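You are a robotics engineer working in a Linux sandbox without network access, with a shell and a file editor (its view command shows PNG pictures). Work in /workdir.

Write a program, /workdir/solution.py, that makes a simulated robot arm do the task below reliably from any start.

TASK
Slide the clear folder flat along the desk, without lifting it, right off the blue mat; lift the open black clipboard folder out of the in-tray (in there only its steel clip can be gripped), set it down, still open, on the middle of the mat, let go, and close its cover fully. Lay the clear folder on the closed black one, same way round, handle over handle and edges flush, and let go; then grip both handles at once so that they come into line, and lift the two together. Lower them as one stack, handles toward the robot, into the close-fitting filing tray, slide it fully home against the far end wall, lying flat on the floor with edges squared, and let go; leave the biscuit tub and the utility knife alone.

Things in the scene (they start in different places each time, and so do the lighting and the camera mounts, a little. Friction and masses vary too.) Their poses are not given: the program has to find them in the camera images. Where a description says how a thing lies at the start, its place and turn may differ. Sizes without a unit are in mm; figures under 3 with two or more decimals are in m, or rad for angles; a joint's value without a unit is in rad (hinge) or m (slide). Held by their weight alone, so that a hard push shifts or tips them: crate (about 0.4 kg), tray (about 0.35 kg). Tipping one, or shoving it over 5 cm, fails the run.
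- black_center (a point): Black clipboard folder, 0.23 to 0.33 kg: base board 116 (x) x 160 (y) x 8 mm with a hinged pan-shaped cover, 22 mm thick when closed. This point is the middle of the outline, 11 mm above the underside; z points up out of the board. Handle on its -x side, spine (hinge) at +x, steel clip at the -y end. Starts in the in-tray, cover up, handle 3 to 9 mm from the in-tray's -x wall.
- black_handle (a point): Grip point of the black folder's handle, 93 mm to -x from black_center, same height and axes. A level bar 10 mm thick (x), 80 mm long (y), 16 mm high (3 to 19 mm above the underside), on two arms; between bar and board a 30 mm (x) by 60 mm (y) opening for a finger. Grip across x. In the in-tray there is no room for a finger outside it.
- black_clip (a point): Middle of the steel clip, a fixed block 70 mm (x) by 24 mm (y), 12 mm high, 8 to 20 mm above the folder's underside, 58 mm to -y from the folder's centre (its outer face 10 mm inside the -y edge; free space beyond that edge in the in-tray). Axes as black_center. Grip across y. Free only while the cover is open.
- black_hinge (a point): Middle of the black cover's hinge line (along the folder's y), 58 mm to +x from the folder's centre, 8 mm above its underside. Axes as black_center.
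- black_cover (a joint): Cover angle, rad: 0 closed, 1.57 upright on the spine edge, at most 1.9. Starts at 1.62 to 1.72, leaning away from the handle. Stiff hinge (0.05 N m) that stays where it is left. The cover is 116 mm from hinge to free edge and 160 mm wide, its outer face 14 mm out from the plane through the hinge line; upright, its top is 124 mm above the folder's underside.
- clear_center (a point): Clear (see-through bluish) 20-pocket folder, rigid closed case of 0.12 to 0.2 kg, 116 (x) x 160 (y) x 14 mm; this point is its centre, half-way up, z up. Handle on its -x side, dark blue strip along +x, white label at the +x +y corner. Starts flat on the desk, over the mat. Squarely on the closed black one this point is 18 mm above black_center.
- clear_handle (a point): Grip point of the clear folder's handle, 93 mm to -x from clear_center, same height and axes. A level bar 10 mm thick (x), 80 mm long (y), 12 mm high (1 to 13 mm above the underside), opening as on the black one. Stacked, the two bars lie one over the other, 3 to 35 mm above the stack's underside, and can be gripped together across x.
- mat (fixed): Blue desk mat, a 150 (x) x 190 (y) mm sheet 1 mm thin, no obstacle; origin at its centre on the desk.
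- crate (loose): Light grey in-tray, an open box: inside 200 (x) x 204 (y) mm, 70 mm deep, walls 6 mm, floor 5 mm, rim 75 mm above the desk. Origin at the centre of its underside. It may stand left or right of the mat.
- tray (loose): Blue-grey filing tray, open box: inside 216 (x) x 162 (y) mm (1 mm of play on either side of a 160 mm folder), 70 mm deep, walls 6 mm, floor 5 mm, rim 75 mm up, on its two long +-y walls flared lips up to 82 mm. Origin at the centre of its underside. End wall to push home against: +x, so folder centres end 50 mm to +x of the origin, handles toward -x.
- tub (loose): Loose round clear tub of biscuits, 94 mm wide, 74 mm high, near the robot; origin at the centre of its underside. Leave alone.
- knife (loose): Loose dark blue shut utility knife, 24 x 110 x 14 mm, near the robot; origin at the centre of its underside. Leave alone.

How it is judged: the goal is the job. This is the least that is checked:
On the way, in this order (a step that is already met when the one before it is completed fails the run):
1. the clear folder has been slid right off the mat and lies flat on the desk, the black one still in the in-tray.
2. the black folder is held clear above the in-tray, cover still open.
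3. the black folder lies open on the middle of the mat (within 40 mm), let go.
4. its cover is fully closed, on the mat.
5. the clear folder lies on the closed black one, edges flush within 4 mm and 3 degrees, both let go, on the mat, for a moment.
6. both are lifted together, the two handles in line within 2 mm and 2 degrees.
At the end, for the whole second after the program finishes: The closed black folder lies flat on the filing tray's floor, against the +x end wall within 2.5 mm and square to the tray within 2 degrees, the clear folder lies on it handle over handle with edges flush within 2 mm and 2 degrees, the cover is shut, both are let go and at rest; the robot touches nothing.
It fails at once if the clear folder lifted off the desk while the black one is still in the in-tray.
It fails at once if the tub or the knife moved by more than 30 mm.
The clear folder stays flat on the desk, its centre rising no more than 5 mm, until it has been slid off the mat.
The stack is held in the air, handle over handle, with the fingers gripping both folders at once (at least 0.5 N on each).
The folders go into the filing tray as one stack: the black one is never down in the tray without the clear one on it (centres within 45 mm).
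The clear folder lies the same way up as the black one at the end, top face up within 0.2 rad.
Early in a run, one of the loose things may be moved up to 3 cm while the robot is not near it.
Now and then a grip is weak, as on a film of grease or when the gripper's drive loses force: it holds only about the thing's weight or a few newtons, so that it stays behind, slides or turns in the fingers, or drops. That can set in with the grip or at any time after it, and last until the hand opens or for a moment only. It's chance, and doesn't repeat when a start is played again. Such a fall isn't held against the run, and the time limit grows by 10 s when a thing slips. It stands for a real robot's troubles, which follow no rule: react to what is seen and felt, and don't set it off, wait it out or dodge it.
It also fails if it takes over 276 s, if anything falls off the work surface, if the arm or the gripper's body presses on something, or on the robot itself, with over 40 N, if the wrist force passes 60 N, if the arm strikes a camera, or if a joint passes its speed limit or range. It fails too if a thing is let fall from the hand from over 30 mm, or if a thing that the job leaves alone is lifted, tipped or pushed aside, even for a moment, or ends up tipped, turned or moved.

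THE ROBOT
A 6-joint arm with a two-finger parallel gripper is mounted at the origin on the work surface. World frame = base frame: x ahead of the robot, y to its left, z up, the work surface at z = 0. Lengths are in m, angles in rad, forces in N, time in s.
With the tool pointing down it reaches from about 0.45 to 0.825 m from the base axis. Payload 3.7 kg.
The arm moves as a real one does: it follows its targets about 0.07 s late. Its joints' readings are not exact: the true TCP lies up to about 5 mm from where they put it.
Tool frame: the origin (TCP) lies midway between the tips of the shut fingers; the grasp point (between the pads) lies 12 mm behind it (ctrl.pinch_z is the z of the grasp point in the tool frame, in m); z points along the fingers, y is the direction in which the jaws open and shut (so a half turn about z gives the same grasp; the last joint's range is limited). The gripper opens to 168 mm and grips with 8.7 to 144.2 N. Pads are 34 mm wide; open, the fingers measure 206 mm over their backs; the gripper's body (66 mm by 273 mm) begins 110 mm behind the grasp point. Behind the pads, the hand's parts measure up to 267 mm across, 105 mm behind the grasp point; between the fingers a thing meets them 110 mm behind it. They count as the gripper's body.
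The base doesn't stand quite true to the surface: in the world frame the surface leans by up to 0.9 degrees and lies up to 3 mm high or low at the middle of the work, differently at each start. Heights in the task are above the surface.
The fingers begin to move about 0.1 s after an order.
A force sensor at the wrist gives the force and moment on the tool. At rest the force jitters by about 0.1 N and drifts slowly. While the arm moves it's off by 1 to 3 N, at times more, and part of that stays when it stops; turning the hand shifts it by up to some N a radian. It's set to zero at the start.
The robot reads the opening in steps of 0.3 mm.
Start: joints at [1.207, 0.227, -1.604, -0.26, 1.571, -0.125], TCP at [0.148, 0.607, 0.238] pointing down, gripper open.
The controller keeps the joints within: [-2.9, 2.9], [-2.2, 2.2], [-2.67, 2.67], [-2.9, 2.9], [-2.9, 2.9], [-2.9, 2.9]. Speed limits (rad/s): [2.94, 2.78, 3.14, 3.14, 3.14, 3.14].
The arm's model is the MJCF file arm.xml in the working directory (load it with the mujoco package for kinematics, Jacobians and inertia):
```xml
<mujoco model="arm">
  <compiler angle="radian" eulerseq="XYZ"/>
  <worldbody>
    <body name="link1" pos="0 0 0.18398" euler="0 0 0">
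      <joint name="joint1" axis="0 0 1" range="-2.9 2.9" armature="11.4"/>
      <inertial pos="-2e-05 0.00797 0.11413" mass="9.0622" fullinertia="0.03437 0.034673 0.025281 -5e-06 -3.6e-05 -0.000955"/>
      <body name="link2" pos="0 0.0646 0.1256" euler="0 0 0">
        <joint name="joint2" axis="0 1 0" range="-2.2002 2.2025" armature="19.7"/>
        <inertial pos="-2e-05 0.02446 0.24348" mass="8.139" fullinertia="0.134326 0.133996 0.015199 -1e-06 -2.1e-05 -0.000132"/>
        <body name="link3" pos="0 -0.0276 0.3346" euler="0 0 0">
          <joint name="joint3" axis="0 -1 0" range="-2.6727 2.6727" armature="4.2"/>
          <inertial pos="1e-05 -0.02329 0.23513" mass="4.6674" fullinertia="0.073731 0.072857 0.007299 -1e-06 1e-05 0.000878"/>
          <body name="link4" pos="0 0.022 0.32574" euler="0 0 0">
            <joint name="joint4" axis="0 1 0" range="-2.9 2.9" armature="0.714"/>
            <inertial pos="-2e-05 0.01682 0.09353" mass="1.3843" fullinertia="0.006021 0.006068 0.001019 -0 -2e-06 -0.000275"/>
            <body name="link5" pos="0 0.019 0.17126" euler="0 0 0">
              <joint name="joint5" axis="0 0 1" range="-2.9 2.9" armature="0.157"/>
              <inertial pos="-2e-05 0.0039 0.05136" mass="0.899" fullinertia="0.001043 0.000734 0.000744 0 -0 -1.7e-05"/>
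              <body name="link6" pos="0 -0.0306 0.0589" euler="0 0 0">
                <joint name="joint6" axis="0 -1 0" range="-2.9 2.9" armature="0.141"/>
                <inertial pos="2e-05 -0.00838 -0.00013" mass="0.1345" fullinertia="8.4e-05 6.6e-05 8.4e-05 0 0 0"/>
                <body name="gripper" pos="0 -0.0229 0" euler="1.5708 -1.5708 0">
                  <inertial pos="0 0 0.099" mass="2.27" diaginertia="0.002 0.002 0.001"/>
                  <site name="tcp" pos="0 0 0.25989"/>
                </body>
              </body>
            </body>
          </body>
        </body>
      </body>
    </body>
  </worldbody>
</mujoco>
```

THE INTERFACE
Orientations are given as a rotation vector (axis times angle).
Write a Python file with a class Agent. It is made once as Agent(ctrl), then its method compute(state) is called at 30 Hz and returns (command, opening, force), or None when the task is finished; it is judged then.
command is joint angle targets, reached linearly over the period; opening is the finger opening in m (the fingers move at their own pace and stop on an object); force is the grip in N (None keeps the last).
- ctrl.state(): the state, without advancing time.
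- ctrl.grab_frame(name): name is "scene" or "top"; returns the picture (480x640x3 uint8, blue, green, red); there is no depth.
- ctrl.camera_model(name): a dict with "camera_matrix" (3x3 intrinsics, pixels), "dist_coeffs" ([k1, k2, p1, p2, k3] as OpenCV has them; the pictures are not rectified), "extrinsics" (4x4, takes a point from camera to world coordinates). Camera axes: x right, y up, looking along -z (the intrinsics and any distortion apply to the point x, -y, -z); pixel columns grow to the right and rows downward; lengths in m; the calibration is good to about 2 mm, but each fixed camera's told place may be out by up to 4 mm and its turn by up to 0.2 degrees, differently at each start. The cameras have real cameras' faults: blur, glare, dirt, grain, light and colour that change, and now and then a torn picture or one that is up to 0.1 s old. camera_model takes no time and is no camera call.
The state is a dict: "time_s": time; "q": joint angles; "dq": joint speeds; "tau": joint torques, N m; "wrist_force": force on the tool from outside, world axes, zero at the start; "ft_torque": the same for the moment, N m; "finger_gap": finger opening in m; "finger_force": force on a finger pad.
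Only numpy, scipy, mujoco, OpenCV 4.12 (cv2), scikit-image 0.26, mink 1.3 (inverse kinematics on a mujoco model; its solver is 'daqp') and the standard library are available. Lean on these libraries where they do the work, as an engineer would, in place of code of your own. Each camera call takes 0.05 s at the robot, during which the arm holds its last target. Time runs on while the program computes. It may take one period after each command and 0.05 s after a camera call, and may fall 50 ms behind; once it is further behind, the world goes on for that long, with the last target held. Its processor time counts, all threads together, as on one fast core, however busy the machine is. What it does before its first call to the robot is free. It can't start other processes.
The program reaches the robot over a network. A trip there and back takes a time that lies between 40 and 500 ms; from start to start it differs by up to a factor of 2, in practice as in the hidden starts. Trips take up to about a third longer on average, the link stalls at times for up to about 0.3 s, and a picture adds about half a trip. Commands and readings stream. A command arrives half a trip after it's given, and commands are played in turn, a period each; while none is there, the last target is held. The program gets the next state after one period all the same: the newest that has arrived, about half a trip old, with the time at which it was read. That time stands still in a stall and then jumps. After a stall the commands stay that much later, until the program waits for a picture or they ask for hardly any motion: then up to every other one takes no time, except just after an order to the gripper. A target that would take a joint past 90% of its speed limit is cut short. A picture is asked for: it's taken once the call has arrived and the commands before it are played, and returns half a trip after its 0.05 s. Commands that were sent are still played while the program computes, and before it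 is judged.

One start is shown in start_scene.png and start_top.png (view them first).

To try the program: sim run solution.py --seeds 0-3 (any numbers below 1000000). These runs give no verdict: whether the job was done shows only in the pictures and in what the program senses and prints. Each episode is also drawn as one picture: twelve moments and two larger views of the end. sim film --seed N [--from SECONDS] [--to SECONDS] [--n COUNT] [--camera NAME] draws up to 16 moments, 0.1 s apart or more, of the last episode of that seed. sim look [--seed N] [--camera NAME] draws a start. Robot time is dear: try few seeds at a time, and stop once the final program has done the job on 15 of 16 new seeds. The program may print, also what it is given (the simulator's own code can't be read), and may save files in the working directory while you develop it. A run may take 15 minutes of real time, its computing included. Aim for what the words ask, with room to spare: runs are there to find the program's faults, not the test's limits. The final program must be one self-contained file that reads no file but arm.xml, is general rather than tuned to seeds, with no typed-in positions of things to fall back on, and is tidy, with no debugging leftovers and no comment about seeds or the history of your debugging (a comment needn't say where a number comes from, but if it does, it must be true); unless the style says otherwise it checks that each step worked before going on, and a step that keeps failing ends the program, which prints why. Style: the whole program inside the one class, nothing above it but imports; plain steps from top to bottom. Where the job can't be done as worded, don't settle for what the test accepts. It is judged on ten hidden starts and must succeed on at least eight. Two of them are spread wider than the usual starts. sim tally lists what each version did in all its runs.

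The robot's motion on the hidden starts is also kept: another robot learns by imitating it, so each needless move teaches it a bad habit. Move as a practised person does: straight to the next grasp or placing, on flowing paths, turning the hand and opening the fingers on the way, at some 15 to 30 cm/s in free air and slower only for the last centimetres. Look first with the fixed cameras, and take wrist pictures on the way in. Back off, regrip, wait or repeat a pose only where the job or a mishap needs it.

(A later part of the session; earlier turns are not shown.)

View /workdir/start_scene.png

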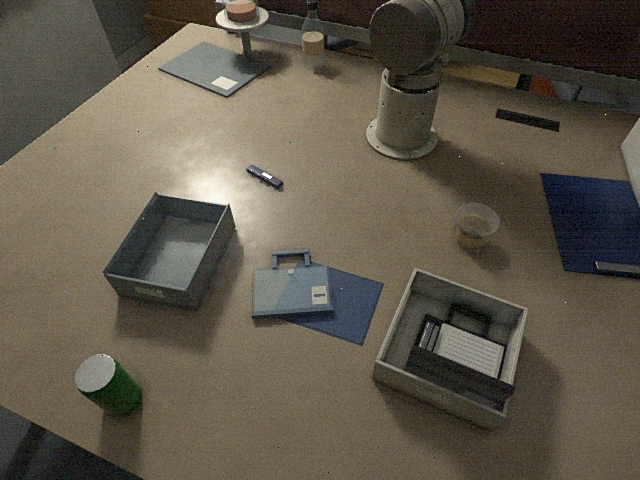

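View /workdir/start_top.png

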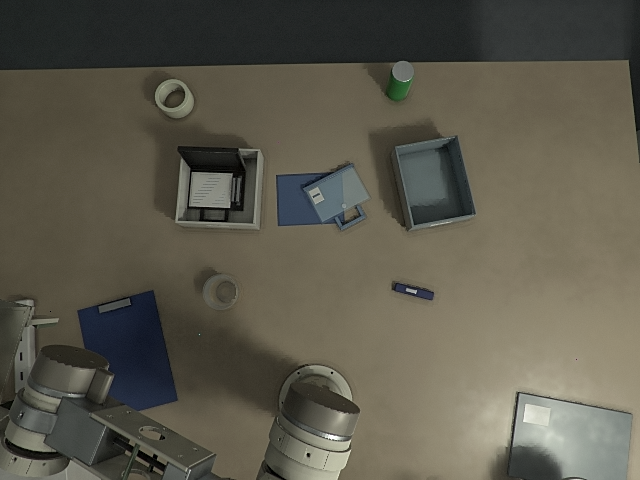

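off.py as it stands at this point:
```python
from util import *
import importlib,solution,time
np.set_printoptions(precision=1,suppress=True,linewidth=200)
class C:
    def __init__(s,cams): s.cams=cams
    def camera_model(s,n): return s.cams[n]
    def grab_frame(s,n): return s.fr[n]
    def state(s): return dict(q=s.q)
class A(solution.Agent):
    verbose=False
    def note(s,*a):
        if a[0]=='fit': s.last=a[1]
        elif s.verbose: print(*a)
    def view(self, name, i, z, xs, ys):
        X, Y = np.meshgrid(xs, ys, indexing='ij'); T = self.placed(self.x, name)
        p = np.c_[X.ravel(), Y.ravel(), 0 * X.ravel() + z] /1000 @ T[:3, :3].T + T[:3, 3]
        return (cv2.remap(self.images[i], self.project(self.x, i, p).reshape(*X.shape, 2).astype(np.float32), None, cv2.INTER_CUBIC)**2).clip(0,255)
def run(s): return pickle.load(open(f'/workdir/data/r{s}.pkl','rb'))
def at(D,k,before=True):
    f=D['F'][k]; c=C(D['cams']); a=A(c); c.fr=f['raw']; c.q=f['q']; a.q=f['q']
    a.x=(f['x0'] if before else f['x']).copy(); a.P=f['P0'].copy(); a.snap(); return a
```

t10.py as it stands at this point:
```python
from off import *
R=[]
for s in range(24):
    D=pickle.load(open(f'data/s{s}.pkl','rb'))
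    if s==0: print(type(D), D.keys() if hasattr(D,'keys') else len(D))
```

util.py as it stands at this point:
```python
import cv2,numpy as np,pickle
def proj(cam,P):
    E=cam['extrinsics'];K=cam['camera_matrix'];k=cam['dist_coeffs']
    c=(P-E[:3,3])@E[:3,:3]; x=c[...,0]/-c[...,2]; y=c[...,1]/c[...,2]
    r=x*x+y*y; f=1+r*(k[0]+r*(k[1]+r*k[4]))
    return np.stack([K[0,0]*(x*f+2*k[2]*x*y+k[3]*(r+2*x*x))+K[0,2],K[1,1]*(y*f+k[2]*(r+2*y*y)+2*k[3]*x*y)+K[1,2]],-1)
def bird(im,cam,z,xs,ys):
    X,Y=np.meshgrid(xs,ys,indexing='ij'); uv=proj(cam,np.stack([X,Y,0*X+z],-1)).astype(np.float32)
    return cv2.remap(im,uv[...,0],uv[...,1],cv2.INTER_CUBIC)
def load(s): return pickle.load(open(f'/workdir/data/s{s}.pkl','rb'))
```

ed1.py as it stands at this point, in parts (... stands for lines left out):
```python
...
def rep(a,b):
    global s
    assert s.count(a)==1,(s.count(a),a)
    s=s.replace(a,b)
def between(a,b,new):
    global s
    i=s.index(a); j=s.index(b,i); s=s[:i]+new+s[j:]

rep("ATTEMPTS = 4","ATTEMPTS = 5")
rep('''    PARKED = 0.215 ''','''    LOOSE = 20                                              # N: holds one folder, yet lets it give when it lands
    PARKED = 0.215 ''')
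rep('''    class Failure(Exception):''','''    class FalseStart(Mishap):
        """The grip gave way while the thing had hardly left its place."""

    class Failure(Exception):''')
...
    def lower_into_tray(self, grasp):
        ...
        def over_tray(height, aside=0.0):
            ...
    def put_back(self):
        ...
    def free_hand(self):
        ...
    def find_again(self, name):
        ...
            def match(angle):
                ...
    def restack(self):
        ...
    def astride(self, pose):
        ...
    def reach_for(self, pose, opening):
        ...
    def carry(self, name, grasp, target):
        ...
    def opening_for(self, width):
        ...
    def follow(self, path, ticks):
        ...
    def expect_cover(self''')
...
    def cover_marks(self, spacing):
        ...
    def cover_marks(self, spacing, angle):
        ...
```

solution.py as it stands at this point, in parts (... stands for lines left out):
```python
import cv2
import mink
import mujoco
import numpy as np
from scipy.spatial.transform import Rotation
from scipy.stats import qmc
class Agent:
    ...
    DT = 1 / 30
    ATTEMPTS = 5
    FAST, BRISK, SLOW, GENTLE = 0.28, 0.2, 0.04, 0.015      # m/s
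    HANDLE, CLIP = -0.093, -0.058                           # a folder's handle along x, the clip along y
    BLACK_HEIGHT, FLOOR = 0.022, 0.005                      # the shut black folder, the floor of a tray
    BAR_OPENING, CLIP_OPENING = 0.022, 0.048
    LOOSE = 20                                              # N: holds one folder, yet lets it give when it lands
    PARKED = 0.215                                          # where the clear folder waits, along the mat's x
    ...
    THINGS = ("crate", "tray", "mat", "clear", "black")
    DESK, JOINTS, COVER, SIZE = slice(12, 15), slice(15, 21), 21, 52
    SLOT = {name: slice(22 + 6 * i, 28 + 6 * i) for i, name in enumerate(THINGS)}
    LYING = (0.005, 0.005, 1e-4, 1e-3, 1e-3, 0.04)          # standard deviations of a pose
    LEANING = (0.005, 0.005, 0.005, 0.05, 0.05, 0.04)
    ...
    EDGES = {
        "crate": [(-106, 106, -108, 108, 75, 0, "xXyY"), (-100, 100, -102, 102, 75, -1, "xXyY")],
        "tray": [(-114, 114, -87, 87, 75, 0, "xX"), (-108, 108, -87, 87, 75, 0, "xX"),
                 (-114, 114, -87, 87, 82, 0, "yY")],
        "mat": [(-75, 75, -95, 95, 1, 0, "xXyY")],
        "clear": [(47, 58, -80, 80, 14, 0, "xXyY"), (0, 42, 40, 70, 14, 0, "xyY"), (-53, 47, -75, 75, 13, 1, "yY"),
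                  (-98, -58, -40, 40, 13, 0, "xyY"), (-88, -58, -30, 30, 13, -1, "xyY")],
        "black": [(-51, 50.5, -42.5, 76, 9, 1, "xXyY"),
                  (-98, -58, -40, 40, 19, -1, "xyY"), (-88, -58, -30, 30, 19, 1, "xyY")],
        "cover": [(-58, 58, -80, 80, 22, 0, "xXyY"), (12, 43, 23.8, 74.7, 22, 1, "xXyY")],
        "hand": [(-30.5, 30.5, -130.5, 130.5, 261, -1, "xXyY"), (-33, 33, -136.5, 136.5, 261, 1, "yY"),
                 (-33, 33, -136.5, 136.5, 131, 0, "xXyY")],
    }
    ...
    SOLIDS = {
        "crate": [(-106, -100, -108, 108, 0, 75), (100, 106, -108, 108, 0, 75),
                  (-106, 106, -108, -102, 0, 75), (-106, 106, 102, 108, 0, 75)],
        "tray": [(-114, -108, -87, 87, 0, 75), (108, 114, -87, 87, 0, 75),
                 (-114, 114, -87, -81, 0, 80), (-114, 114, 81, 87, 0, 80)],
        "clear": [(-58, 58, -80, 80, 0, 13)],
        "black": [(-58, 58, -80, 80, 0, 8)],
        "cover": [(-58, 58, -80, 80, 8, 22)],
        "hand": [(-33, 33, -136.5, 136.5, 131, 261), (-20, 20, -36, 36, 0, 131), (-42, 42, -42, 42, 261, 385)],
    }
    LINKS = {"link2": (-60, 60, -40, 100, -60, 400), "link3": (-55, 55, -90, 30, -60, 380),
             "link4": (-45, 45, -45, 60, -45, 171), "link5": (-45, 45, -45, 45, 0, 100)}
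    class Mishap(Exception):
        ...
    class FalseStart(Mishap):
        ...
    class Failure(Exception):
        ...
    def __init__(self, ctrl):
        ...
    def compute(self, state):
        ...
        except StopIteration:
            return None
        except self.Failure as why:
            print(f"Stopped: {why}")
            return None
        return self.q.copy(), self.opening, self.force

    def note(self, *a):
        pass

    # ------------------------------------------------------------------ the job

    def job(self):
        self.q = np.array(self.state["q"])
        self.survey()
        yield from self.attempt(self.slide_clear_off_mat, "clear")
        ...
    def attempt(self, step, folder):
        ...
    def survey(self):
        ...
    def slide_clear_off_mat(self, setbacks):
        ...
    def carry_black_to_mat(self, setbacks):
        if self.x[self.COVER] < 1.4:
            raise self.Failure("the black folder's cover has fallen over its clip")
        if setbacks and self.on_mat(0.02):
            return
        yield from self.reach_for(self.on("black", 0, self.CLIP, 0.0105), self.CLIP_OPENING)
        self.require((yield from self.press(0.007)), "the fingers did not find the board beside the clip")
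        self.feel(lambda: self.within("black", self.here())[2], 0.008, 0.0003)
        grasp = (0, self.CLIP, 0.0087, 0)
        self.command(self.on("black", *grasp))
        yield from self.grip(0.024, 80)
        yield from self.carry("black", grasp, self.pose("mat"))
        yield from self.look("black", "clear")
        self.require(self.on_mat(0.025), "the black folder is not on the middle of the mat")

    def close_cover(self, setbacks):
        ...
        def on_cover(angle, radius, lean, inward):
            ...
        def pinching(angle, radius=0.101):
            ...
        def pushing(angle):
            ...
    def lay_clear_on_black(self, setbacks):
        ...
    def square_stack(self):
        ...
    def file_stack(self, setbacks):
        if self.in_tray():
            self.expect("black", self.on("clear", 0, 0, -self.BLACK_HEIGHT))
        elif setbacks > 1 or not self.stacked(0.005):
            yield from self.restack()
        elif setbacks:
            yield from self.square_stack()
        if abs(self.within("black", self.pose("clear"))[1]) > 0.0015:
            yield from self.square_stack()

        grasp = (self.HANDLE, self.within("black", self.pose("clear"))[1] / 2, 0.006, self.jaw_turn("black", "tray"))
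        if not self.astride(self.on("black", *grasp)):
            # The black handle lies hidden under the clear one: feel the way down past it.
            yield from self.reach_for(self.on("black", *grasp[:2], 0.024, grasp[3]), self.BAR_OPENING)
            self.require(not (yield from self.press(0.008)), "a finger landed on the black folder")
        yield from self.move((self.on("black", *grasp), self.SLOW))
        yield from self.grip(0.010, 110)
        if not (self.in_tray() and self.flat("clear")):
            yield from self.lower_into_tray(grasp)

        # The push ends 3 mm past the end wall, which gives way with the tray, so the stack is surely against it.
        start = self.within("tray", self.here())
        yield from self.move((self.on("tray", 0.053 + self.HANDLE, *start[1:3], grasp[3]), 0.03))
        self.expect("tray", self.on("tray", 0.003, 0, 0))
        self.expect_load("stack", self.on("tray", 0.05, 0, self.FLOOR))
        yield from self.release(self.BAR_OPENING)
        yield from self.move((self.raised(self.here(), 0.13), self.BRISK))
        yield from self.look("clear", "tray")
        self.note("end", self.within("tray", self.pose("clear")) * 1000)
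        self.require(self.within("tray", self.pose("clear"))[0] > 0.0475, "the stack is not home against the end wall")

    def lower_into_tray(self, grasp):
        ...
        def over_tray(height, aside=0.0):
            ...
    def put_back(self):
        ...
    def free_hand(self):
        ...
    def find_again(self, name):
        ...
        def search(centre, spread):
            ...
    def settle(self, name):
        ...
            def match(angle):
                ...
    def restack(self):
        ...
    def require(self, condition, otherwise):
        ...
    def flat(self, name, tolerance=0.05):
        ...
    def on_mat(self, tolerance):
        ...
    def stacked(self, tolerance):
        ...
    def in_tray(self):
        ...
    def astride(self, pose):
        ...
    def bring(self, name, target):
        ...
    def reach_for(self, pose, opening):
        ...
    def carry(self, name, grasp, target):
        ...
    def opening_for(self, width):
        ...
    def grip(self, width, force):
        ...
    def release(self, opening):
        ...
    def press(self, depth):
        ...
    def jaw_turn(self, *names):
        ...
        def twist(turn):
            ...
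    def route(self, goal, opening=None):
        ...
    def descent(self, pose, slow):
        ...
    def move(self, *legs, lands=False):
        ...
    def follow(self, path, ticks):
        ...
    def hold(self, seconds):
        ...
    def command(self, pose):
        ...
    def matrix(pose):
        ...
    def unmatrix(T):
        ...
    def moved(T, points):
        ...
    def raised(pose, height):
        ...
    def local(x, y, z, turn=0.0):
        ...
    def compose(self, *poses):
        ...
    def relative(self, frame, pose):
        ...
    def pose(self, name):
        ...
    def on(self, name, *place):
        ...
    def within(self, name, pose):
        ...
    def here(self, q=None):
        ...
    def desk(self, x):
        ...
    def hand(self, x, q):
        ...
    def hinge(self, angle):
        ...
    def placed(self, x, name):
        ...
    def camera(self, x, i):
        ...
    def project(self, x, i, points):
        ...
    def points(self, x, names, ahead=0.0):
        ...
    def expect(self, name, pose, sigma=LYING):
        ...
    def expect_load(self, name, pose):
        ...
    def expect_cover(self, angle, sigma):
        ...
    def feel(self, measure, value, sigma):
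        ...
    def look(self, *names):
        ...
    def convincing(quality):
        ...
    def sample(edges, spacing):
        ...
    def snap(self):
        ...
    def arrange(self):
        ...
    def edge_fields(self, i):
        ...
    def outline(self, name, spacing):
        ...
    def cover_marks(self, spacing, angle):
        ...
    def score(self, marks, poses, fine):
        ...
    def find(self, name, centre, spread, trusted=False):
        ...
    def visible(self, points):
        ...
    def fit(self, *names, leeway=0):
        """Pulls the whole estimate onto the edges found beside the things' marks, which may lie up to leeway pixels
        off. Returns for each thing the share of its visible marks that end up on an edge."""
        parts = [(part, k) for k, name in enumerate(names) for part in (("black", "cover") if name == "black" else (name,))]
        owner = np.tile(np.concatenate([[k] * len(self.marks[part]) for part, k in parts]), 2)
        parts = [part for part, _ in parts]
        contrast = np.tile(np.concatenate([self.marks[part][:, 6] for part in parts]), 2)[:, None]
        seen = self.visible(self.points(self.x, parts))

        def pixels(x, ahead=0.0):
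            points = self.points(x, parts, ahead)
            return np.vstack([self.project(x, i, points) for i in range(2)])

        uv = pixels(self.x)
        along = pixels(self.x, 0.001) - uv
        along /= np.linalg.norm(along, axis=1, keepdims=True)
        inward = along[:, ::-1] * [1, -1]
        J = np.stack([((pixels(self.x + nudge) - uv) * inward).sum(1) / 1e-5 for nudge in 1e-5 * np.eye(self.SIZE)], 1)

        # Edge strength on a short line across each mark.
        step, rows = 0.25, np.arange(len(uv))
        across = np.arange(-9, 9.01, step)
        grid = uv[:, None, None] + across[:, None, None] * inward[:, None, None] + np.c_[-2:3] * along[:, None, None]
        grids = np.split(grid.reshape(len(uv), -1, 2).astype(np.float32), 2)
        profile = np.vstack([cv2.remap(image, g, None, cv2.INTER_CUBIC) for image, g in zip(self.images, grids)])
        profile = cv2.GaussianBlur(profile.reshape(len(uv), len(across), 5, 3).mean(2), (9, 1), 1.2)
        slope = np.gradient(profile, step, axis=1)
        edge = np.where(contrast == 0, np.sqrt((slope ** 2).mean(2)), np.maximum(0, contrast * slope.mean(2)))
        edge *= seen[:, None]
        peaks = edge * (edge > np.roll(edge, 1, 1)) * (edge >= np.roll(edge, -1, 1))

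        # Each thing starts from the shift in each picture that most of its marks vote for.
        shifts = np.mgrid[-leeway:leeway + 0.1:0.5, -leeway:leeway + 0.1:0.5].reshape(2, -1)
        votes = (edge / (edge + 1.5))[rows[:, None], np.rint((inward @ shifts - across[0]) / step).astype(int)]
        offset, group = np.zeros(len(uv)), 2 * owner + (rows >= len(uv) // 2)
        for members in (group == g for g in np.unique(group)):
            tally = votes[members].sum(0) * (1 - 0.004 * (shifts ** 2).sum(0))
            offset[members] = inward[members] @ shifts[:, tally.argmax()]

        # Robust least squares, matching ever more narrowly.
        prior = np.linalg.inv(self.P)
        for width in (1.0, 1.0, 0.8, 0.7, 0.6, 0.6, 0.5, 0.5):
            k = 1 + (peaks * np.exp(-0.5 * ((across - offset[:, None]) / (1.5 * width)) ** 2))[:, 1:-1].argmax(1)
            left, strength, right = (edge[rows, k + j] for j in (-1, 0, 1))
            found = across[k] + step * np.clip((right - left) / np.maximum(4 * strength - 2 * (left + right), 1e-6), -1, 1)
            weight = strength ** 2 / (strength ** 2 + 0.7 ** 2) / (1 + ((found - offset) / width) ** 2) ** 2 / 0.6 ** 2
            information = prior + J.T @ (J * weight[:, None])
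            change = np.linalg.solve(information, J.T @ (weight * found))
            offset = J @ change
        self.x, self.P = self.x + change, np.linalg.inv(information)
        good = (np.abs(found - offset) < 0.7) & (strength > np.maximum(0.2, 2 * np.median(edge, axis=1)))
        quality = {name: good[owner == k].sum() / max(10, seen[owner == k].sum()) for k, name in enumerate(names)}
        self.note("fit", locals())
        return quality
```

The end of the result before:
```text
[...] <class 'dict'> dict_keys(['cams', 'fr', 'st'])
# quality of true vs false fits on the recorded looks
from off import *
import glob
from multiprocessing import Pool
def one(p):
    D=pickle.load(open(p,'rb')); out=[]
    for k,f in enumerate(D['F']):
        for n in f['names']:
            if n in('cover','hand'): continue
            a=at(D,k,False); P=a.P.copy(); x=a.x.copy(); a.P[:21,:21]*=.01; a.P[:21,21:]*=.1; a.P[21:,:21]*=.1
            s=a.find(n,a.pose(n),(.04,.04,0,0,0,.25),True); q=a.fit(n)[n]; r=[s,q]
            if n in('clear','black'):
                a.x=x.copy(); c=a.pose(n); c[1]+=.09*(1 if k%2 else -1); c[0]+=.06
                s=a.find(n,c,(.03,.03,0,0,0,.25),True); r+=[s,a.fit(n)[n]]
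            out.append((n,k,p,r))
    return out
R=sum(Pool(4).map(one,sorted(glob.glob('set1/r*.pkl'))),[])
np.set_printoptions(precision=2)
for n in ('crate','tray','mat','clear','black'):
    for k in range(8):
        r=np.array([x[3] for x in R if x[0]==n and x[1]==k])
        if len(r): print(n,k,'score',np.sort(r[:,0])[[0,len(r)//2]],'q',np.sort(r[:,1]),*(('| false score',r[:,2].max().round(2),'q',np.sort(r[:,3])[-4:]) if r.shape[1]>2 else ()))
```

```bash
cd /workdir && cat > t10.py <<'E'
from off import *
import pickle
R=[]
for s in range(24):
    D=load(s); c=C(D['cams']); a=A(c); fr=D['fr']
    c.fr={k:(v[0] if isinstance(v,list) else v) for k,v in fr.items()} if isinstance(fr,dict) else fr[0]
    st=D['st'][0] if isinstance(D['st'],list) else D['st']; c.q=st['q']; a.q=np.array(c.q); a.survey()
    sg=np.sign(a.pose('crate')[1])
    row=np.r_[[a.pose(n)[[0,1,5]]*[1000,1000*sg,57.3*sg] for n in ('crate','tray','mat')]].ravel()
    row=np.r_[row,a.within('mat',a.pose('clear'))[[0,1,5]]*[1000,1000,57.3],np.hypot(*a.on('clear',-.093,0,0)[:2])*1000,np.hypot(*a.on('tray',-.055,0,0)[:2])*1000]
    R.append(row)
R=np.array(R); print('crate xyz | tray | mat | clear in mat | r handle, r tray'); print(R.min(0)); print(R.max(0)); print(R.round(0))
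E
python t10.py
```

```text
crate xyz | tray | mat | clear in mat | r handle, r tray
[ 470.4  248.9  -11.2  482.8 -369.2  -11.1  537.6  -31.4   -5.7  -54.8 -107.   -36.6  433.4  501. ]
[ 593.1  378.1   10.   591.6 -239.5   11.5  569.8   29.9    5.5   69.8  101.3   36.7  537.6  645.2]
[[ 553.  283.  -11.  556. -308.    5.  538.   15.    4.   26.  -59.  -31.  485.  590.]
 [ 536.  304.  -10.  544. -323.    2.  564.    9.    4.    7.   31.   11.  481.  587.]
 [ 543.  350.   -9.  560. -247.  -10.  563.   -2.    5.   27.  -21.  -14.  500.  559.]
 [ 552.  277.   -2.  552. -330.    8.  557.  -14.    2.  -21.   19.  -26.  462.  601.]
 [ 551.  293.  -10.  538. -320.   -8.  562.   29.    5.   38.  -70.   -2.  515.  575.]
 [ 480.  280.    5.  511. -344.   11.  570.  -24.    1.  -27.   29.    4.  454.  578.]
 [ 510.  338.   -3.  530. -263.   -4.  570.   19.   -5.  -20.   70.   12.  470.  542.]
 [ 470.  251.    6.  483. -362.   -7.  551.    0.   -6.   47.  -31.  -27.  514.  557.]
 [ 483.  378.    6.  504. -250.   -3.  549.   17.   -3.   18.   20.   35.  489.  512.]
 [ 529.  323.   -6.  536. -270.  -10.  567.  -31.    2.  -23. -107.  -24.  458.  547.]
 [ 531.  288.   -8.  512. -324.    8.  564.   21.   -4.   -7. -103.  -23.  469.  564.]
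 [ 518.  357.  -11.  520. -239.   -8.  546.  -23.    2.  -15.  101.   22.  444.  520.]
 [ 513.  347.    8.  511. -286.    9.  549.    4.    0.   70.  -75.   14.  538.  543.]
 [ 478.  274.    5.  510. -335.   11.  554.  -20.   -0.  -13.   41.  -11.  456.  573.]
 [ 583.  268.   -8.  589. -338.   -5.  560.    3.    3.  -13.   81.   -3.  467.  630.]
 [ 511.  265.  -11.  506. -363.   -4.  568.  -28.   -1.  -34.  -11.  -18.  445.  577.]
 [ 593.  259.    4.  592. -365.   -8.  562.  -28.   -2.  -55.   23.   37.  433.  645.]
 [ 530.  263.   -3.  503. -340.    3.  569.   23.    1.    2.  -95.  -18.  485.  564.]
 [ 513.  336.   10.  491. -280.   -2.  567.  -29.   -3.  -14.    3.  -12.  464.  517.]
 [ 574.  249.   10.  577. -369.   -1.  557.  -16.    1.    6.   23.  -22.  483.  639.]
 [ 497.  287.   -1.  492. -337.  -11.  542.   30.   -4.   24.   36.    3.  471.  546.]
 [ 514.  333.  -10.  505. -265.   -9.  547.   24.   -3.    9.    8.   -8.  468.  518.]
 [ 487.  323.   -3.  484. -265.   -8.  548.   16.    1.   39.   31.   -4.  495.  501.]
 [ 547.  343.   -9.  544. -260.   -7.  552.  -12.    0.   20.  -11.  -37.  498.  551.]]
```

```bash
cd /workdir && python - <<'E'
from util import *
o=[]
for s in range(24):
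    D=load(s); fr=D['fr']; im=fr['top'] if isinstance(fr,dict) else fr[0]['top']; im=im[0] if isinstance(im,list) else im
    b=bird(im,D['cams']['top'],0,np.arange(1.0,.25,-.004),np.arange(.52,-.52,-.004)); o.append(b)
cv2.imwrite('z.png',np.vstack([np.hstack(o[i:i+6]) for i in range(0,24,6)]))
E
```

View /workdir/z.png

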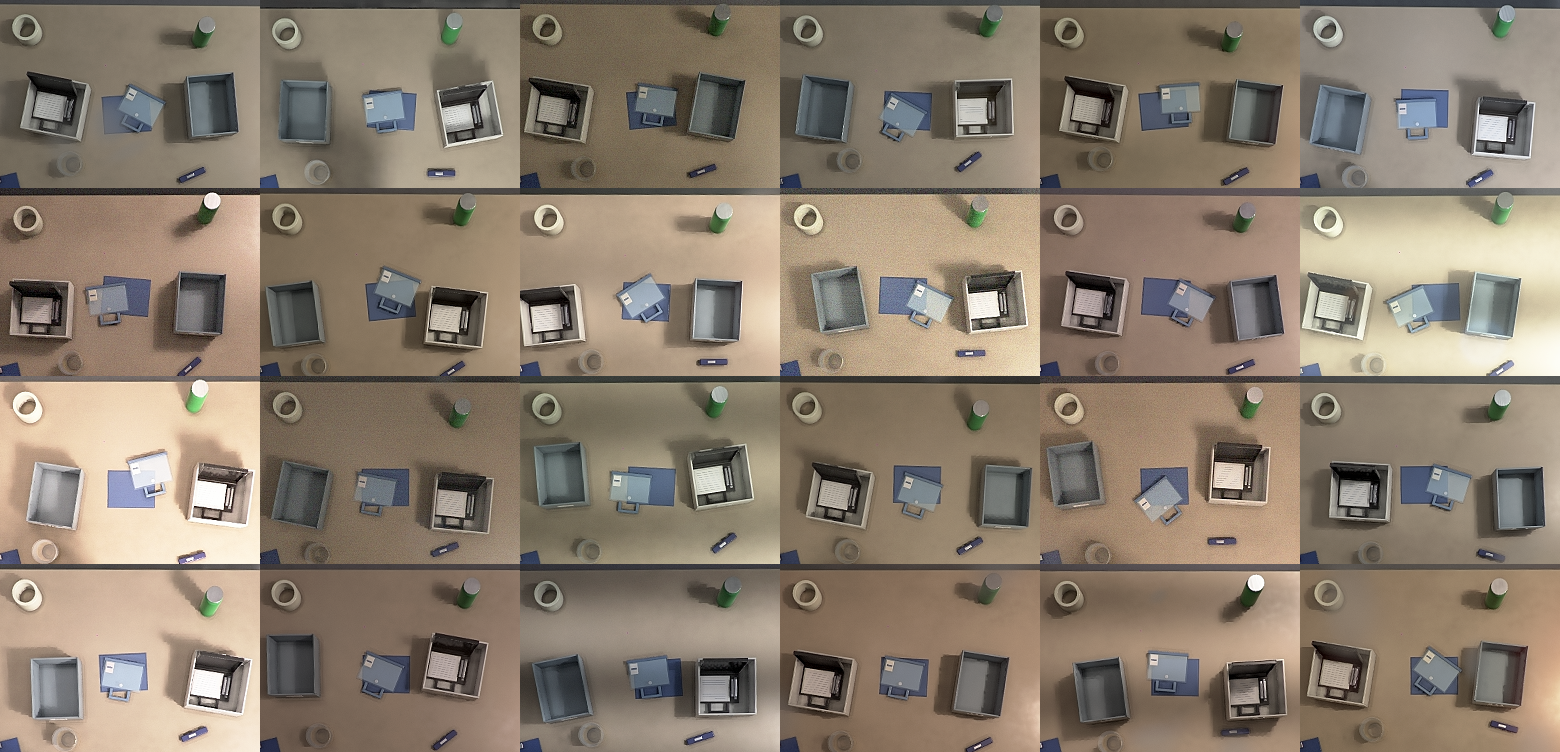

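```bash
cd /workdir && cat > t11.py <<'E'
from off import *
S=solution.Agent.SLOT
for s in range(16):
    D=run(s); F=D['F']; last={}; out=[]
    for f in F:
        for n in f['names']:
            if n in('crate','tray') or n in('clear','black') and f['t']<(7 if n=='clear' else 12):
                p=f['x'][S[n]][:2]
                if n in last and np.linalg.norm(p-last[n][0])>.0045: out.append('%s %.0fmm between %.1f and %.1f'%(n,np.linalg.norm(p-last[n][0])*1e3,last[n][1],f['t']))
                last[n]=(p,f['t'])
    print(s,out)
# clearance of the slide
def rect(a,T,x0,x1,y0,y1):
    e=np.linspace(0,1,40)[:,None]; c=np.array([[x0,y0,0],[x1,y0,0],[x1,y1,0],[x0,y1,0]])
    return a.moved(a.matrix(T),np.vstack([p+(q-p)*e for p,q in zip(c,np.roll(c,-1,0))]))[:,:2]
from scipy.spatial.distance import cdist
for s in range(24):
    D=load(s); c=C(D['cams']); a=A(c); fr=D['fr']
    c.fr={k:(v[0] if isinstance(v,list) else v) for k,v in fr.items()} if isinstance(fr,dict) else fr[0]
    st=D['st'][0] if isinstance(D['st'],list) else D['st']; c.q=st['q']; a.q=np.array(c.q); a.survey()
    B=np.vstack([rect(a,a.pose('crate'),-.106,.106,-.108,.108),rect(a,a.pose('tray'),-.114,.114,-.087,.087)])
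    h=a.on('clear',-.093,0,0); st=a.within('mat',h); P=[h,a.on('mat',(st[0]+.122)/2,.2*st[1],0),a.on('mat',.122,0,0)]
    d=[cdist(rect(a,p+(q-p)*t,.035,.151,-.08,.08),B).min() for p,q in zip(P,P[1:]) for t in np.linspace(0,1,15)]
    print('%d:%.0f/%.0f'%(s,d[0]*1e3,min(d)*1e3),end=' ')
E
python t11.py
```

```text
0 []
1 ['tray 5mm between 36.1 and 41.7']
2 ['tray 27mm between 0.0 and 11.7', 'tray 18mm between 35.1 and 40.6']
3 []
4 []
5 ['clear 24mm between 0.0 and 5.0']
6 ['tray 5mm between 35.1 and 40.7']
7 ['tray 25mm between 0.0 and 11.8']
8 ['clear 17mm between 0.0 and 5.4']
9 ['clear 24mm between 0.4 and 5.3']
10 ['tray 18mm between 0.4 and 10.1', 'tray 16mm between 46.4 and 67.7']
11 ['clear 21mm between 0.4 and 5.2']
12 ['clear 23mm between 0.5 and 5.8']
13 ['tray 26mm between 0.5 and 9.6']
14 ['tray 14mm between 0.4 and 9.7', 'tray 6mm between 71.5 and 82.1']
15 ['clear 27mm between 0.4 and 5.2']
0:78/56 1:124/88 2:61/61 3:104/100 4:113/62 5:102/102 6:48/48 7:44/44 8:104/95 9:39/39 10:49/49 11:66/66 12:75/75 13:96/96 14:78/62 15:98/84 16:96/91 17:82/58 18:74/74 19:83/83 20:100/79 21:100/100 22:84/84 23:54/54
```

```bash
cd /workdir && cp solution.py v10.py && cat > ed6.py <<'E'
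exec(open('ed1.py').read().split('rep("ATTEMPTS')[0])
import re
rep('''    def note(self, *a):
        pass

''','')
s=re.sub(r'\n *self\.note\(.*','',s)
rep('''        if self.x[self.COVER] < 1.4:
            raise self.Failure("the black folder's cover has fallen over its clip")
        if setbacks and self.on_mat(0.02):
            return
''','''        if setbacks and self.on_mat(0.02):
            return
        if self.x[self.COVER] < 1.4:
            raise self.Failure("the black folder's cover has fallen over its clip")
''')
rep('''        self.require(self.within("tray", self.pose("clear"))[0] > 0.0475, "the stack is not home against the end wall")
''','''        short = 0.05 - self.within("tray", self.pose("clear"))[0]
        self.require(short < 0.0025, "the stack is not home against the end wall")
        print(f"Done: the cameras put the stack {1000 * short:.1f} mm from the tray's end wall.")
''')
rep('''        parts = [(part, k) for k, name in enumerate(names) for part in (("black", "cover") if name == "black" else (name,))]
        owner = np.tile(np.concatenate([[k] * len(self.marks[part]) for part, k in parts]), 2)
        parts = [part for part, _ in parts]
''','''        parts = [*names, "cover"] if "black" in names else names
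        owners = [names.index("black" if part == "cover" else part) for part in parts]
        owner = np.tile(np.repeat(owners, [len(self.marks[part]) for part in parts]), 2)
''')
rep('''            found = across[k] + step * np.clip((right - left) / np.maximum(4 * strength - 2 * (left + right), 1e-6), -1, 1)
''','''            curvature = np.maximum(4 * strength - 2 * (left + right), 1e-6)
            found = across[k] + step * np.clip((right - left) / curvature, -1, 1)
''')
rep('''        quality = {name: good[owner == k].sum() / max(10, seen[owner == k].sum()) for k, name in enumerate(names)}
        return quality''','''        return {name: good[owner == k].sum() / max(10, seen[owner == k].sum()) for k, name in enumerate(names)}''')
open('solution.py','w').write(s)
E
python ed6.py; awk 'length>120{print FILENAME": "FNR": "length}' solution.py; python -m pyflakes solution.py 2>/dev/null; wc -l solution.py; sed -n 96,345p solution.py
```

```bash
cd /workdir && sed -n 345,560p solution.py
```

```text
882 solution.py
        self.x = np.zeros(self.SIZE)
        self.x[self.COVER] = 1.67
        camera, desk, joints = [0.003] * 3 + [0.002] * 3, [0.002, 0.008, 0.008], [0.002] * 6
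        self.P = np.diag(np.r_[camera, camera, desk, joints, 0.04, [0.01] * 30] ** 2)
        self.hand_seen = False
        self.q_seen = self.images = self.fields = None      # the latest pictures and the joints when they were taken

        self.q = self.state = None
        self.opening, self.force = 0.168, 20.0
        self.tare = 0.0             # vertical wrist force of the empty hand
        self.load = None            # while a thing is carried: its name, the grasp on it and the fingers' gap
        self.gripped_at = None      # the hand's pose at the last grip
        self.slid = False           # whether the thing may have slid in the fingers since then
        self.trouble = None         # the hand's pose at the last mishap
        self.plan = self.job()

    def compute(self, state):
        self.state = state
        try:
            next(self.plan)
        except StopIteration:
            return None
        except self.Failure as why:
            print(f"Stopped: {why}")
            return None
        return self.q.copy(), self.opening, self.force

    # ------------------------------------------------------------------ the job

    def job(self):
        self.q = np.array(self.state["q"])
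        self.survey()
        yield from self.attempt(self.slide_clear_off_mat, "clear")
        yield from self.attempt(self.carry_black_to_mat, "black")
        yield from self.attempt(self.close_cover, "black")
        yield from self.attempt(self.lay_clear_on_black, "clear")
        yield from self.attempt(self.file_stack, "clear")

    def attempt(self, step, folder):
        """Runs a step; after a mishap, frees the hand, finds the folder again and starts the step anew."""
        title, mishap, setbacks = step.__name__.replace("_", " "), None, 0
        for _ in range(self.ATTEMPTS):
            try:
                if isinstance(mishap, self.FalseStart):
                    yield from self.put_back()
                    yield from self.look(folder)
                elif mishap:
                    setbacks += 1
                    yield from self.free_hand()
                    yield from self.find_again(folder)
                return (yield from step(setbacks))
            except self.Mishap as why:
                print(f"{title}: {why}")
                mishap, self.trouble = why, self.here(self.state["q"])
        raise self.Failure(f"'{title}' failed {self.ATTEMPTS} times")

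    def survey(self):
        """Finds everything from the start pose: first the two boxes, which also line the cameras up."""
        for _ in range(self.ATTEMPTS):
            before = self.x.copy(), self.P.copy()
            self.snap()
            for name in ("crate", "tray"):
                self.find(name, np.array([0.55, 0, 0, 0, 0, 0]), (0.2, 0.55, 0, 0, 0, 0.55))
            quality = self.fit("crate", "tray", leeway=6)
            self.find("black", self.on("crate", 0.004, 0.015, self.FLOOR), (0.015, 0.03, 0, 0, 0, 0.1))
            self.find("mat", (self.pose("crate") + self.pose("tray")) / 2, (0.15, 0.14, 0, 0, 0, 0.6))
            self.find("clear", self.pose("mat"), (0.14, 0.16, 0, 0, 0, 1.3))
            if self.convincing(quality | self.fit("mat", "clear", "black")):
                return
            self.x, self.P = before
        raise self.Failure("the things on the desk cannot be made out")

    def slide_clear_off_mat(self, setbacks):
        grasp = (self.HANDLE, 0, 0.005, self.jaw_turn("clear", "mat"))
        yield from self.move(*self.route(self.raised(self.on("clear", *grasp), 0.03), self.BAR_OPENING))
        yield from self.look("clear")
        yield from self.move((self.raised(self.on("clear", *grasp), 0.022), 0.1),
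                             *self.descent(self.on("clear", *grasp), 0.014))
        yield from self.grip(0.010, 10)

        # Making for the mat's middle line early keeps the folder's corners away from the boxes.
        start, end = self.within("mat", self.here()), self.PARKED + self.HANDLE
        yield from self.move((self.on("mat", (start[0] + end) / 2, 0.2 * start[1], *grasp[2:]), 0.15),
                             (self.on("mat", end, 0, *grasp[2:]), 0.15))
        self.expect("clear", self.on("mat", self.PARKED, 0, 0))
        yield from self.release(self.BAR_OPENING)
        yield from self.look("clear", "crate", "black", "tray")
        parked = self.within("mat", self.pose("clear"))
        self.require(parked[0] > 0.19 and abs(parked[5]) < 0.2, "the clear folder is not right off the mat")
        self.feel(lambda: self.within("clear", self.here(self.q_seen))[0], self.HANDLE, 0.0007)

    def carry_black_to_mat(self, setbacks):
        if setbacks and self.on_mat(0.02):
            return
        if self.x[self.COVER] < 1.4:
            raise self.Failure("the black folder's cover has fallen over its clip")
        yield from self.reach_for(self.on("black", 0, self.CLIP, 0.0105), self.CLIP_OPENING)
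        self.require((yield from self.press(0.007)), "the fingers did not find the board beside the clip")
        self.feel(lambda: self.within("black", self.here())[2], 0.008, 0.0003)
        grasp = (0, self.CLIP, 0.0087, 0)
        self.command(self.on("black", *grasp))
        yield from self.grip(0.024, 80)
        yield from self.carry("black", grasp, self.pose("mat"))
        yield from self.look("black", "clear")
        self.require(self.on_mat(0.025), "the black folder is not on the middle of the mat")

    def close_cover(self, setbacks):
        """A push on the upright cover would only shove the folder along, so the fingers first swing it by its edge."""
        turn, start, pinch_until, gap = self.jaw_turn("black", "tray"), self.x[self.COVER], 1.05, 0.032

        def on_cover(angle, radius, lean, inward):
            c, s = np.cos(angle), np.sin(angle)
            face = [0.058 - radius * c + 0.014 * s, 0, 0.008 + radius * s + 0.014 * c, 0, -lean, 0]
            return self.compose(self.pose("black"), face, [-inward, 0, 0, 0, 0, turn])

        def pinching(angle, radius=0.101):
            return on_cover(angle, radius, np.pi / 2 - angle, 0.007)

        def pushing(angle):
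            return on_cover(angle, 0.1, (np.pi / 2 - pinch_until) * angle / pinch_until, gap / 2)

        if start > pinch_until + 0.1:
            yield from self.move(*self.route(pinching(start, 0.14), 0.04), (pinching(start, 0.1), 0.08))
            yield from self.grip(0.014, 15)
            legs = [(pinching(angle), 0.07) for angle in np.linspace(start, pinch_until + 0.1, 7)[1:]]
            legs.append((pinching(pinch_until), 0.05, gap))
            start = pinch_until - 0.15
        else:
            legs = self.route(pushing(start + 0.2), gap)
        legs += [(pushing(angle), 0.09) for angle in np.linspace(max(start, 0.2), 0.15, 6)]
        yield from self.move(*legs, (self.raised(pushing(0), 0.002), 0.025))
        self.require((yield from self.press(0.004)), "the finger did not come down on the shut cover")
        self.expect_cover(0, 0.02)
        yield from self.look("black")
        self.require(self.x[self.COVER] < 0.1, "the cover is not shut")
        if not self.on_mat(0.035):
            yield from self.bring("black", self.pose("mat"))
            yield from self.look("black")

    def lay_clear_on_black(self, setbacks):
        yield from self.bring("clear", self.on("black", 0, 0, self.BLACK_HEIGHT))
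        yield from self.look("clear", "tray")
        self.require(self.stacked(0.004), "the clear folder does not lie flush on the black one")
        if setbacks:                        # a fall may have nudged the black folder
            yield from self.square_stack()

    def square_stack(self):
        """Squeezes the ends of both handles, which brings the folders' long edges into line."""
        yield from self.reach_for(self.on("black", self.HANDLE + 0.003, 0, 0.007), 0.104)
        yield from self.grip(0.080, 20)
        yield from self.release(0.104)
        self.expect("clear", self.on("black", self.within("black", self.pose("clear"))[0], 0, self.BLACK_HEIGHT))

    def file_stack(self, setbacks):
        if self.in_tray():
            self.expect("black", self.on("clear", 0, 0, -self.BLACK_HEIGHT))
        elif setbacks > 1 or not self.stacked(0.005):
            yield from self.restack()
        elif setbacks:
            yield from self.square_stack()
        if abs(self.within("black", self.pose("clear"))[1]) > 0.0015:
            yield from self.square_stack()

        grasp = (self.HANDLE, self.within("black", self.pose("clear"))[1] / 2, 0.006, self.jaw_turn("black", "tray"))
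        if not self.astride(self.on("black", *grasp)):
            # The black handle lies hidden under the clear one: feel the way down past it.
            yield from self.reach_for(self.on("black", *grasp[:2], 0.024, grasp[3]), self.BAR_OPENING)
            self.require(not (yield from self.press(0.008)), "a finger landed on the black folder")
        yield from self.move((self.on("black", *grasp), self.SLOW))
        yield from self.grip(0.010, 110)
        if not (self.in_tray() and self.flat("clear")):
            yield from self.lower_into_tray(grasp)

        # The push ends 3 mm past the end wall, which gives way with the tray, so the stack is surely against it.
        start = self.within("tray", self.here())
        yield from self.move((self.on("tray", 0.053 + self.HANDLE, *start[1:3], grasp[3]), 0.03))
        self.expect("tray", self.on("tray", 0.003, 0, 0))
        self.expect_load("stack", self.on("tray", 0.05, 0, self.FLOOR))
        yield from self.release(self.BAR_OPENING)
        yield from self.move((self.raised(self.here(), 0.13), self.BRISK))
        yield from self.look("clear", "tray")
        short = 0.05 - self.within("tray", self.pose("clear"))[0]
        self.require(short < 0.0025, "the stack is not home against the end wall")
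        print(f"Done: the cameras put the stack {1000 * short:.1f} mm from the tray's end wall.")

    def lower_into_tray(self, grasp):
        """Carries the stack over the tray, checks how it hangs and lowers it 12 mm short of the end wall."""
        def over_tray(height, aside=0.0):
            return self.on("tray", 0.038 + self.HANDLE, aside, height + grasp[2], grasp[3])

        self.load = ("stack", grasp, self.state["finger_gap"])
        yield from self.move(*self.route(over_tray(0.1)), (over_tray(0.097), 0.08))
        self.expect_load("stack", self.on("tray", 0.038, 0, 0.097))
        yield from self.look("clear", "tray")
        self.require(self.tare - self.state["wrist_force"][2] > 2.4, "the black folder is not in the grip")
        slide = self.within("clear", self.here())[1:3] - [0, grasp[2] - self.BLACK_HEIGHT]
        self.require(np.abs(slide).max() < 0.012 and self.flat("clear", 0.07), "the stack hangs askew in the fingers")
        aside, sag = slide - np.clip(slide, -0.002, 0.002)      # up to 2 mm may be the cameras' error
        self.slid = False
        heights = (0.085, self.SLOW), (0.05, 0.03), (0.014, 0.07), (self.FLOOR + 0.0012, 0.025)
        yield from self.move(*((over_tray(height + sag, aside), speed) for height, speed in heights), lands=True)
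        self.expect_load("stack", self.on("tray", 0.038, 0, self.FLOOR))
        self.load = None
        self.require(not self.slid, "the stack slid in the fingers on the way down")

    # ------------------------------------------------------------------ after a mishap

    def put_back(self):
        width, self.load, self.force = self.load[2], None, self.LOOSE
        yield from self.move((self.gripped_at, 0.08, self.opening_for(width)))

    def free_hand(self):
        """Puts down whatever is still in the fingers, lets go and backs out."""
        yield from self.hold(0.4)
        if self.load and self.state["finger_gap"] > 0.004:
            name, grasp, _ = self.load
            self.slid = True
            yield from self.carry(name, grasp, self.on("mat", 0 if name == "black" else self.PARKED, 0, 0))
        else:
            yield from self.release(self.opening_for(self.state["finger_gap"]))
        yield from self.move((self.compose(self.here(), [0, 0, 0.03, 0, 0, 0]), 0.1))

    def find_again(self, name):
        """Swings the arm out of the view and looks for a folder: where it was, flat along its way, or leaning."""
        aside = max(self.pose("crate")[1], self.pose("tray")[1], key=lambda y: abs(y - self.trouble[1]))
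        yield from self.move(*self.route(np.r_[0.48, aside, 0.19, 0, 0, self.here()[5]]))
        yield from self.look("crate", "tray")

        was, level = self.pose(name), 0.014 if name == "clear" else 0.0025
        fell = np.r_[self.trouble[:2] + ((0.08, 0) if name == "clear" else (0.02, 0.03)), level, 0, 0, 0]
        way = np.r_[(fell[:2] + self.pose("mat")[:2]) / 2 + (0.04, 0), level, 0, 0, 0]
        before, results = (self.x.copy(), self.P.copy()), []

        def search(centre, spread):
            self.x, self.P = before[0].copy(), before[1].copy()
            match, quality = self.find(name, centre, spread), self.settle(name)
            results.append((match * quality, quality, self.x, self.P))

        for region in ((was, (0.03, 0.03, 0, 0, 0, 0.25)), (way, (0.18, 0.26, level, 0, 0, 1.2)),
                       (fell, (0.1, 0.11, level, 0.9, 0, 0.6)), (fell, (0.11, 0.1, level, 0, 0.8, 0.6))):
            search(*region)
            if self.flat(name, 0.1):        # a slight lean passes for flat unless it is looked for
                x, y, _, _, _, yaw = self.pose(name)
                search(np.r_[x, y, level, 0, 0, yaw], (0.015, 0.015, level, 0.35, 0.35, 0.1))
            _, quality, self.x, self.P = max(results, key=lambda result: result[0])
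            if quality > 0.7:
                break
        if quality < 0.45 or not self.flat(name, 0.9):
            raise self.Failure(f"the {name} folder does not lie where it can be seen and taken up again")
```

```text

    def settle(self, name):
        """Fits a folder that may lean and whose cover may have swung; if it is flat, it lies on a known level."""
        if name == "black":
            def match(angle):
                swing = abs(angle - self.x[self.COVER])
                return self.score(self.cover_marks(0.012, angle), self.pose(name)[None], True)[0] - 0.12 * swing

            self.expect_cover(max(np.linspace(0, 1.9, 39), key=match), 0.05)
        for _ in range(2):
            self.expect(name, self.pose(name), self.LEANING)
            quality = self.fit(name)[name]
        pose = self.pose(name)
        level = self.FLOOR * any(np.abs(self.within(box, pose)[:2]).max() < 0.08 for box in ("crate", "tray"))
        level += self.BLACK_HEIGHT * (name == "clear" and pose[2] > 0.015)
        if self.flat(name, 0.1) and -0.008 < pose[2] - level < 0.004:
            self.expect(name, np.r_[pose[:2], level, 0, 0, pose[5]])
            quality = self.fit(name)[name]
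        return quality

    def restack(self):
        """Takes the clear folder out of the way, finds the black one and builds the stack anew."""
        offset = self.within("mat", self.pose("clear"))[:3] - [self.PARKED, 0, 0]
        parked = np.hypot(*offset[:2]) < 0.03
        if parked and offset[2] > 0.015:    # both were put down there
            yield from self.bring("clear", self.pose("mat"))
            yield from self.find_again("black")
        else:
            if not parked:
                yield from self.bring("clear", self.on("mat", self.PARKED, 0, 0))
            yield from self.find_again("black")
            if not self.on_mat(0.025):
                yield from self.bring("black", self.pose("mat"))
                yield from self.look("black")
            if self.x[self.COVER] > 0.1:
                yield from self.close_cover(setbacks=1)
        yield from self.look("clear")
        yield from self.lay_clear_on_black(setbacks=0)

    # ------------------------------------------------------------------ checks

    def require(self, condition, otherwise):
        if not condition:
            raise self.Mishap(otherwise)

    def flat(self, name, tolerance=0.05):
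        return np.abs(self.pose(name)[3:5]).max() < tolerance

    def on_mat(self, tolerance):
        offset = self.within("mat", self.pose("black"))
        return self.flat("black") and np.hypot(*offset[:2]) < tolerance and abs(offset[5]) < 0.4

    def stacked(self, tolerance):
        offset = self.within("black", self.pose("clear"))
        return np.linalg.norm(offset[:3] - [0, 0, self.BLACK_HEIGHT]) < tolerance and abs(offset[5]) < 10 * tolerance

    def in_tray(self):
        offset = self.within("tray", self.pose("clear"))
        return abs(offset[0]) < 0.1 and abs(offset[1]) < 0.02 and offset[2] > 0.02

    def astride(self, pose):
        """Whether the fingers already stand on either side of what is gripped from this pose."""
        return np.all(np.abs(self.relative(pose, self.here())) < (0.004, 0.004, 0.025, 0.1, 0.1, 0.1))

    # ------------------------------------------------------------------ handling

    def bring(self, name, target):
        """Takes a shut folder by its handle and sets it down at the target."""
        depth, turn = 0.003 if name == "clear" else 0.005, self.jaw_turn(name, "mat", "tray")
        if self.flat(name) and np.hypot(*(self.pose("clear") - self.pose("black"))[:2]) > 0.185:
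            yield from self.reach_for(self.on(name, self.HANDLE, 0, depth, turn), self.BAR_OPENING)
        else:                               # what it rests on may lie right under the handle
            yield from self.reach_for(self.on(name, self.HANDLE, 0, depth + 0.015, turn), self.BAR_OPENING)
            yield from self.press(0.015)
            depth = self.within(name, self.here())[2]
        yield from self.grip(0.010, 70)
        yield from self.carry(name, (self.HANDLE, 0, depth, turn), target)

    def reach_for(self, pose, opening):
        if self.astride(pose) and self.state["finger_gap"] > opening - 0.002:
            yield from self.move((pose, self.SLOW))
        else:
            above = self.compose(pose, [0, 0, 0.035, 0, 0, 0])
            yield from self.move(*self.route(above, opening), *self.descent(pose, 0.016))

    def carry(self, name, grasp, target):
        """Takes the gripped thing to the target, sets it down and lets go."""
        width = self.state["finger_gap"]
        self.load = (name, grasp, width)
        down = self.raised(self.compose(target, self.local(*grasp)), 0.0008)
        above = self.raised(down, 0.035 if name == "stack" else 0.02)
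        yield from self.move(*self.route(above), *self.descent(down, 0.012), lands=True)
        self.expect_load(name, target)
        yield from self.release(self.opening_for(width))

    def opening_for(self, width):
        return self.BAR_OPENING if width < 0.016 else max(self.CLIP_OPENING, width + 0.012)

    def grip(self, width, force):
        self.opening, self.force, firm = 0.0, force, 0
        self.gripped_at, self.slid = self.here(), False
        for tick in range(50):
            yield
            if tick == 2:
                self.tare = self.state["wrist_force"][2]
            firm = firm + 1 if self.state["finger_force"] > 0.8 * force else 0
            if firm == 3:
                break
        self.require(firm == 3, "the grip does not get firm")
        self.require(abs(self.state["finger_gap"] - width) < 0.003, "the fingers closed on the wrong width")

    def release(self, opening):
        yield from self.hold(0.07)
        self.opening, self.load = opening, None
        yield from self.hold(0.13)

    def press(self, depth):
        """Feels down along the fingers and stops at a touch. The arm is stiff and the link slow, so the target
        never leads the measured position by more than a fraction of a millimetre."""
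        yield from self.hold(0.13)
        start, rest, sunk = self.here(), self.state["wrist_force"][2], 0.0
        for _ in range(round(depth / 0.0015 / self.DT)):
            actual = -self.relative(start, self.here(self.state["q"]))[2]
            if self.state["wrist_force"][2] - rest > 3:
                self.command(self.compose(start, [0, 0, -actual, 0, 0, 0]))
                return True
            if actual > depth:
                break
            sunk = max(sunk, min(sunk + 0.005 * self.DT, actual + 0.0008))
            self.command(self.compose(start, [0, 0, -sunk, 0, 0, 0]))
            yield
        return False

    def jaw_turn(self, *names):
        """The quarter turn that sets the jaws across x of these things: the nearer one, if the last joint allows."""
        poses, yaw = [self.pose(name) for name in names], self.here()[5]

        def twist(turn):
            return max(2.5, *(abs(np.arctan2(p[1], p[0] - 0.06) - 0.15 - p[5] - turn) for p in poses))

        return min(sorted((np.pi / 2, -np.pi / 2), key=lambda turn: abs(poses[0][5] + turn - yaw)), key=twist)

    # ------------------------------------------------------------------ motion

    def route(self, goal, opening=None):
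        """Legs of the shortest arc to the goal that takes the fingers, or the carried folder, over everything."""
        start, shares = self.here(), np.linspace(0, 1, 25)
        line = start + shares[:, None] * (goal - start)
        others = ["crate", "tray", "clear", "black", "cover"]
        if self.load:
            name, grasp, _ = self.load
            carried = {"black": others[3:], "clear": others[2:3], "stack": others[2:]}[name]
            others = [other for other in others if other not in carried]
            frame, half = self.relative(self.local(*grasp), [-0.01, 0, 0, 0, 0, 0]), (0.11, 0.095)
            hang = grasp[2] + 0.15 * np.abs(start[3:5]).sum()
        else:
            frame, half, hang = np.zeros(6), (0.042, 0.044 + (opening or self.opening) / 2), 0.0
        obstacles = self.moved(np.linalg.inv(self.desk(self.x)), self.points(self.x, others))
        for pose in line:
            footprint = self.matrix(self.compose(pose * [1, 1, 0, 0, 0, 1], frame))
            below = (np.abs(self.moved(np.linalg.inv(footprint), obstacles)[:, :2]) < half).all(1)
            top = obstacles[below, 2].max(initial=0)
            if min(np.hypot(*(pose - end)[:2]) for end in (start, goal)) > 0.12:
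                top = max(top, 0.08)        # on a long way there may be things that are not tracked
            pose[2] = top + hang + (0.02 if top < 0.05 else 0.038 if self.load else 0.03)
        line[0, 2], line[-1, 2] = max(line[0, 2], start[2]), max(line[-1, 2], goal[2])

        corners = [0]                       # a string pulled taut over these heights
        while corners[-1] < len(line) - 1:
            i = corners[-1]
            slopes = (line[i + 1:, 2] - line[i, 2]) / (shares[i + 1:] - shares[i])
            corners.append(len(line) - 1 - np.argmax(slopes[::-1].round(6)))
        opening = () if opening is None else (opening,)
        return [(line[0], self.BRISK), *((line[i], self.FAST, *opening) for i in corners[1:]), (goal, self.BRISK)]

    def descent(self, pose, slow):
        """Legs that end at the pose along the fingers' axis, slowly over the given last stretch."""
        back = np.r_[self.matrix(pose)[:3, 2], 0, 0, 0]
        return (pose + slow * back, 0.15), (pose + 0.0025 * back, self.SLOW), (pose, self.GENTLE)

    def move(self, *legs, lands=False):
        """Flows through legs of (pose, speed[, opening to take up on that leg]), rounding the corners, and watches
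        for knocks and slips. A load that lands may hang lower than it was gripped, so a single folder is held
        loosely for the last stretch, and after a slip that stretch is felt out."""
        poses = np.array([self.here()] + [leg[0] for leg in legs])
        poses[:, 5] = np.unwrap(poses[:, 5])
        steps = np.diff(poses, axis=0)
        spans = np.maximum(np.linalg.norm(steps[:, :3], axis=1) / [leg[1] for leg in legs],
                           np.linalg.norm(steps[:, 3:], axis=1) / 1.6)
        times, window = np.r_[0, np.cumsum(spans + 1e-6)], np.hanning(17)[1:-1] / 8
        ticks = np.arange(2 - len(window), np.ceil(times[-1] / self.DT) + len(window)) * self.DT
        path = np.stack([np.convolve(np.interp(ticks, times, column), window, "valid") for column in poses.T], 1)
        stack = lands and self.load[0] == "stack"
        high = path[:, 2] > path[-1, 2] + (0.028 if stack else 0.012)
        landing = np.flatnonzero(high).max(initial=0) if lands else np.inf

        rest = np.array(self.state["wrist_force"])
        for i, pose in enumerate(path):
            for leg, begins in zip(legs, times):
                if len(leg) > 2 and (i - len(window) / 2) * self.DT >= begins:
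                    self.opening = leg[2]
            if i > landing and self.slid:
                yield from self.press(0.06)
                self.command(self.raised(self.here(), 0.0008))
                return
            if i > landing - 2 and not stack:
                self.force = self.LOOSE
            self.command(pose)
            yield
            if np.linalg.norm(self.state["wrist_force"] - rest) > 35:
                yield from self.follow(path, np.arange(i, i - 9, -2))
                raise self.Mishap("the hand knocked against something")
            if self.load:
                change = self.state["finger_gap"] - self.load[2]
                weak = self.state["finger_force"] < 0.75 * self.force
                self.slid |= weak or abs(change) > 0.0007 and self.force > self.LOOSE
```

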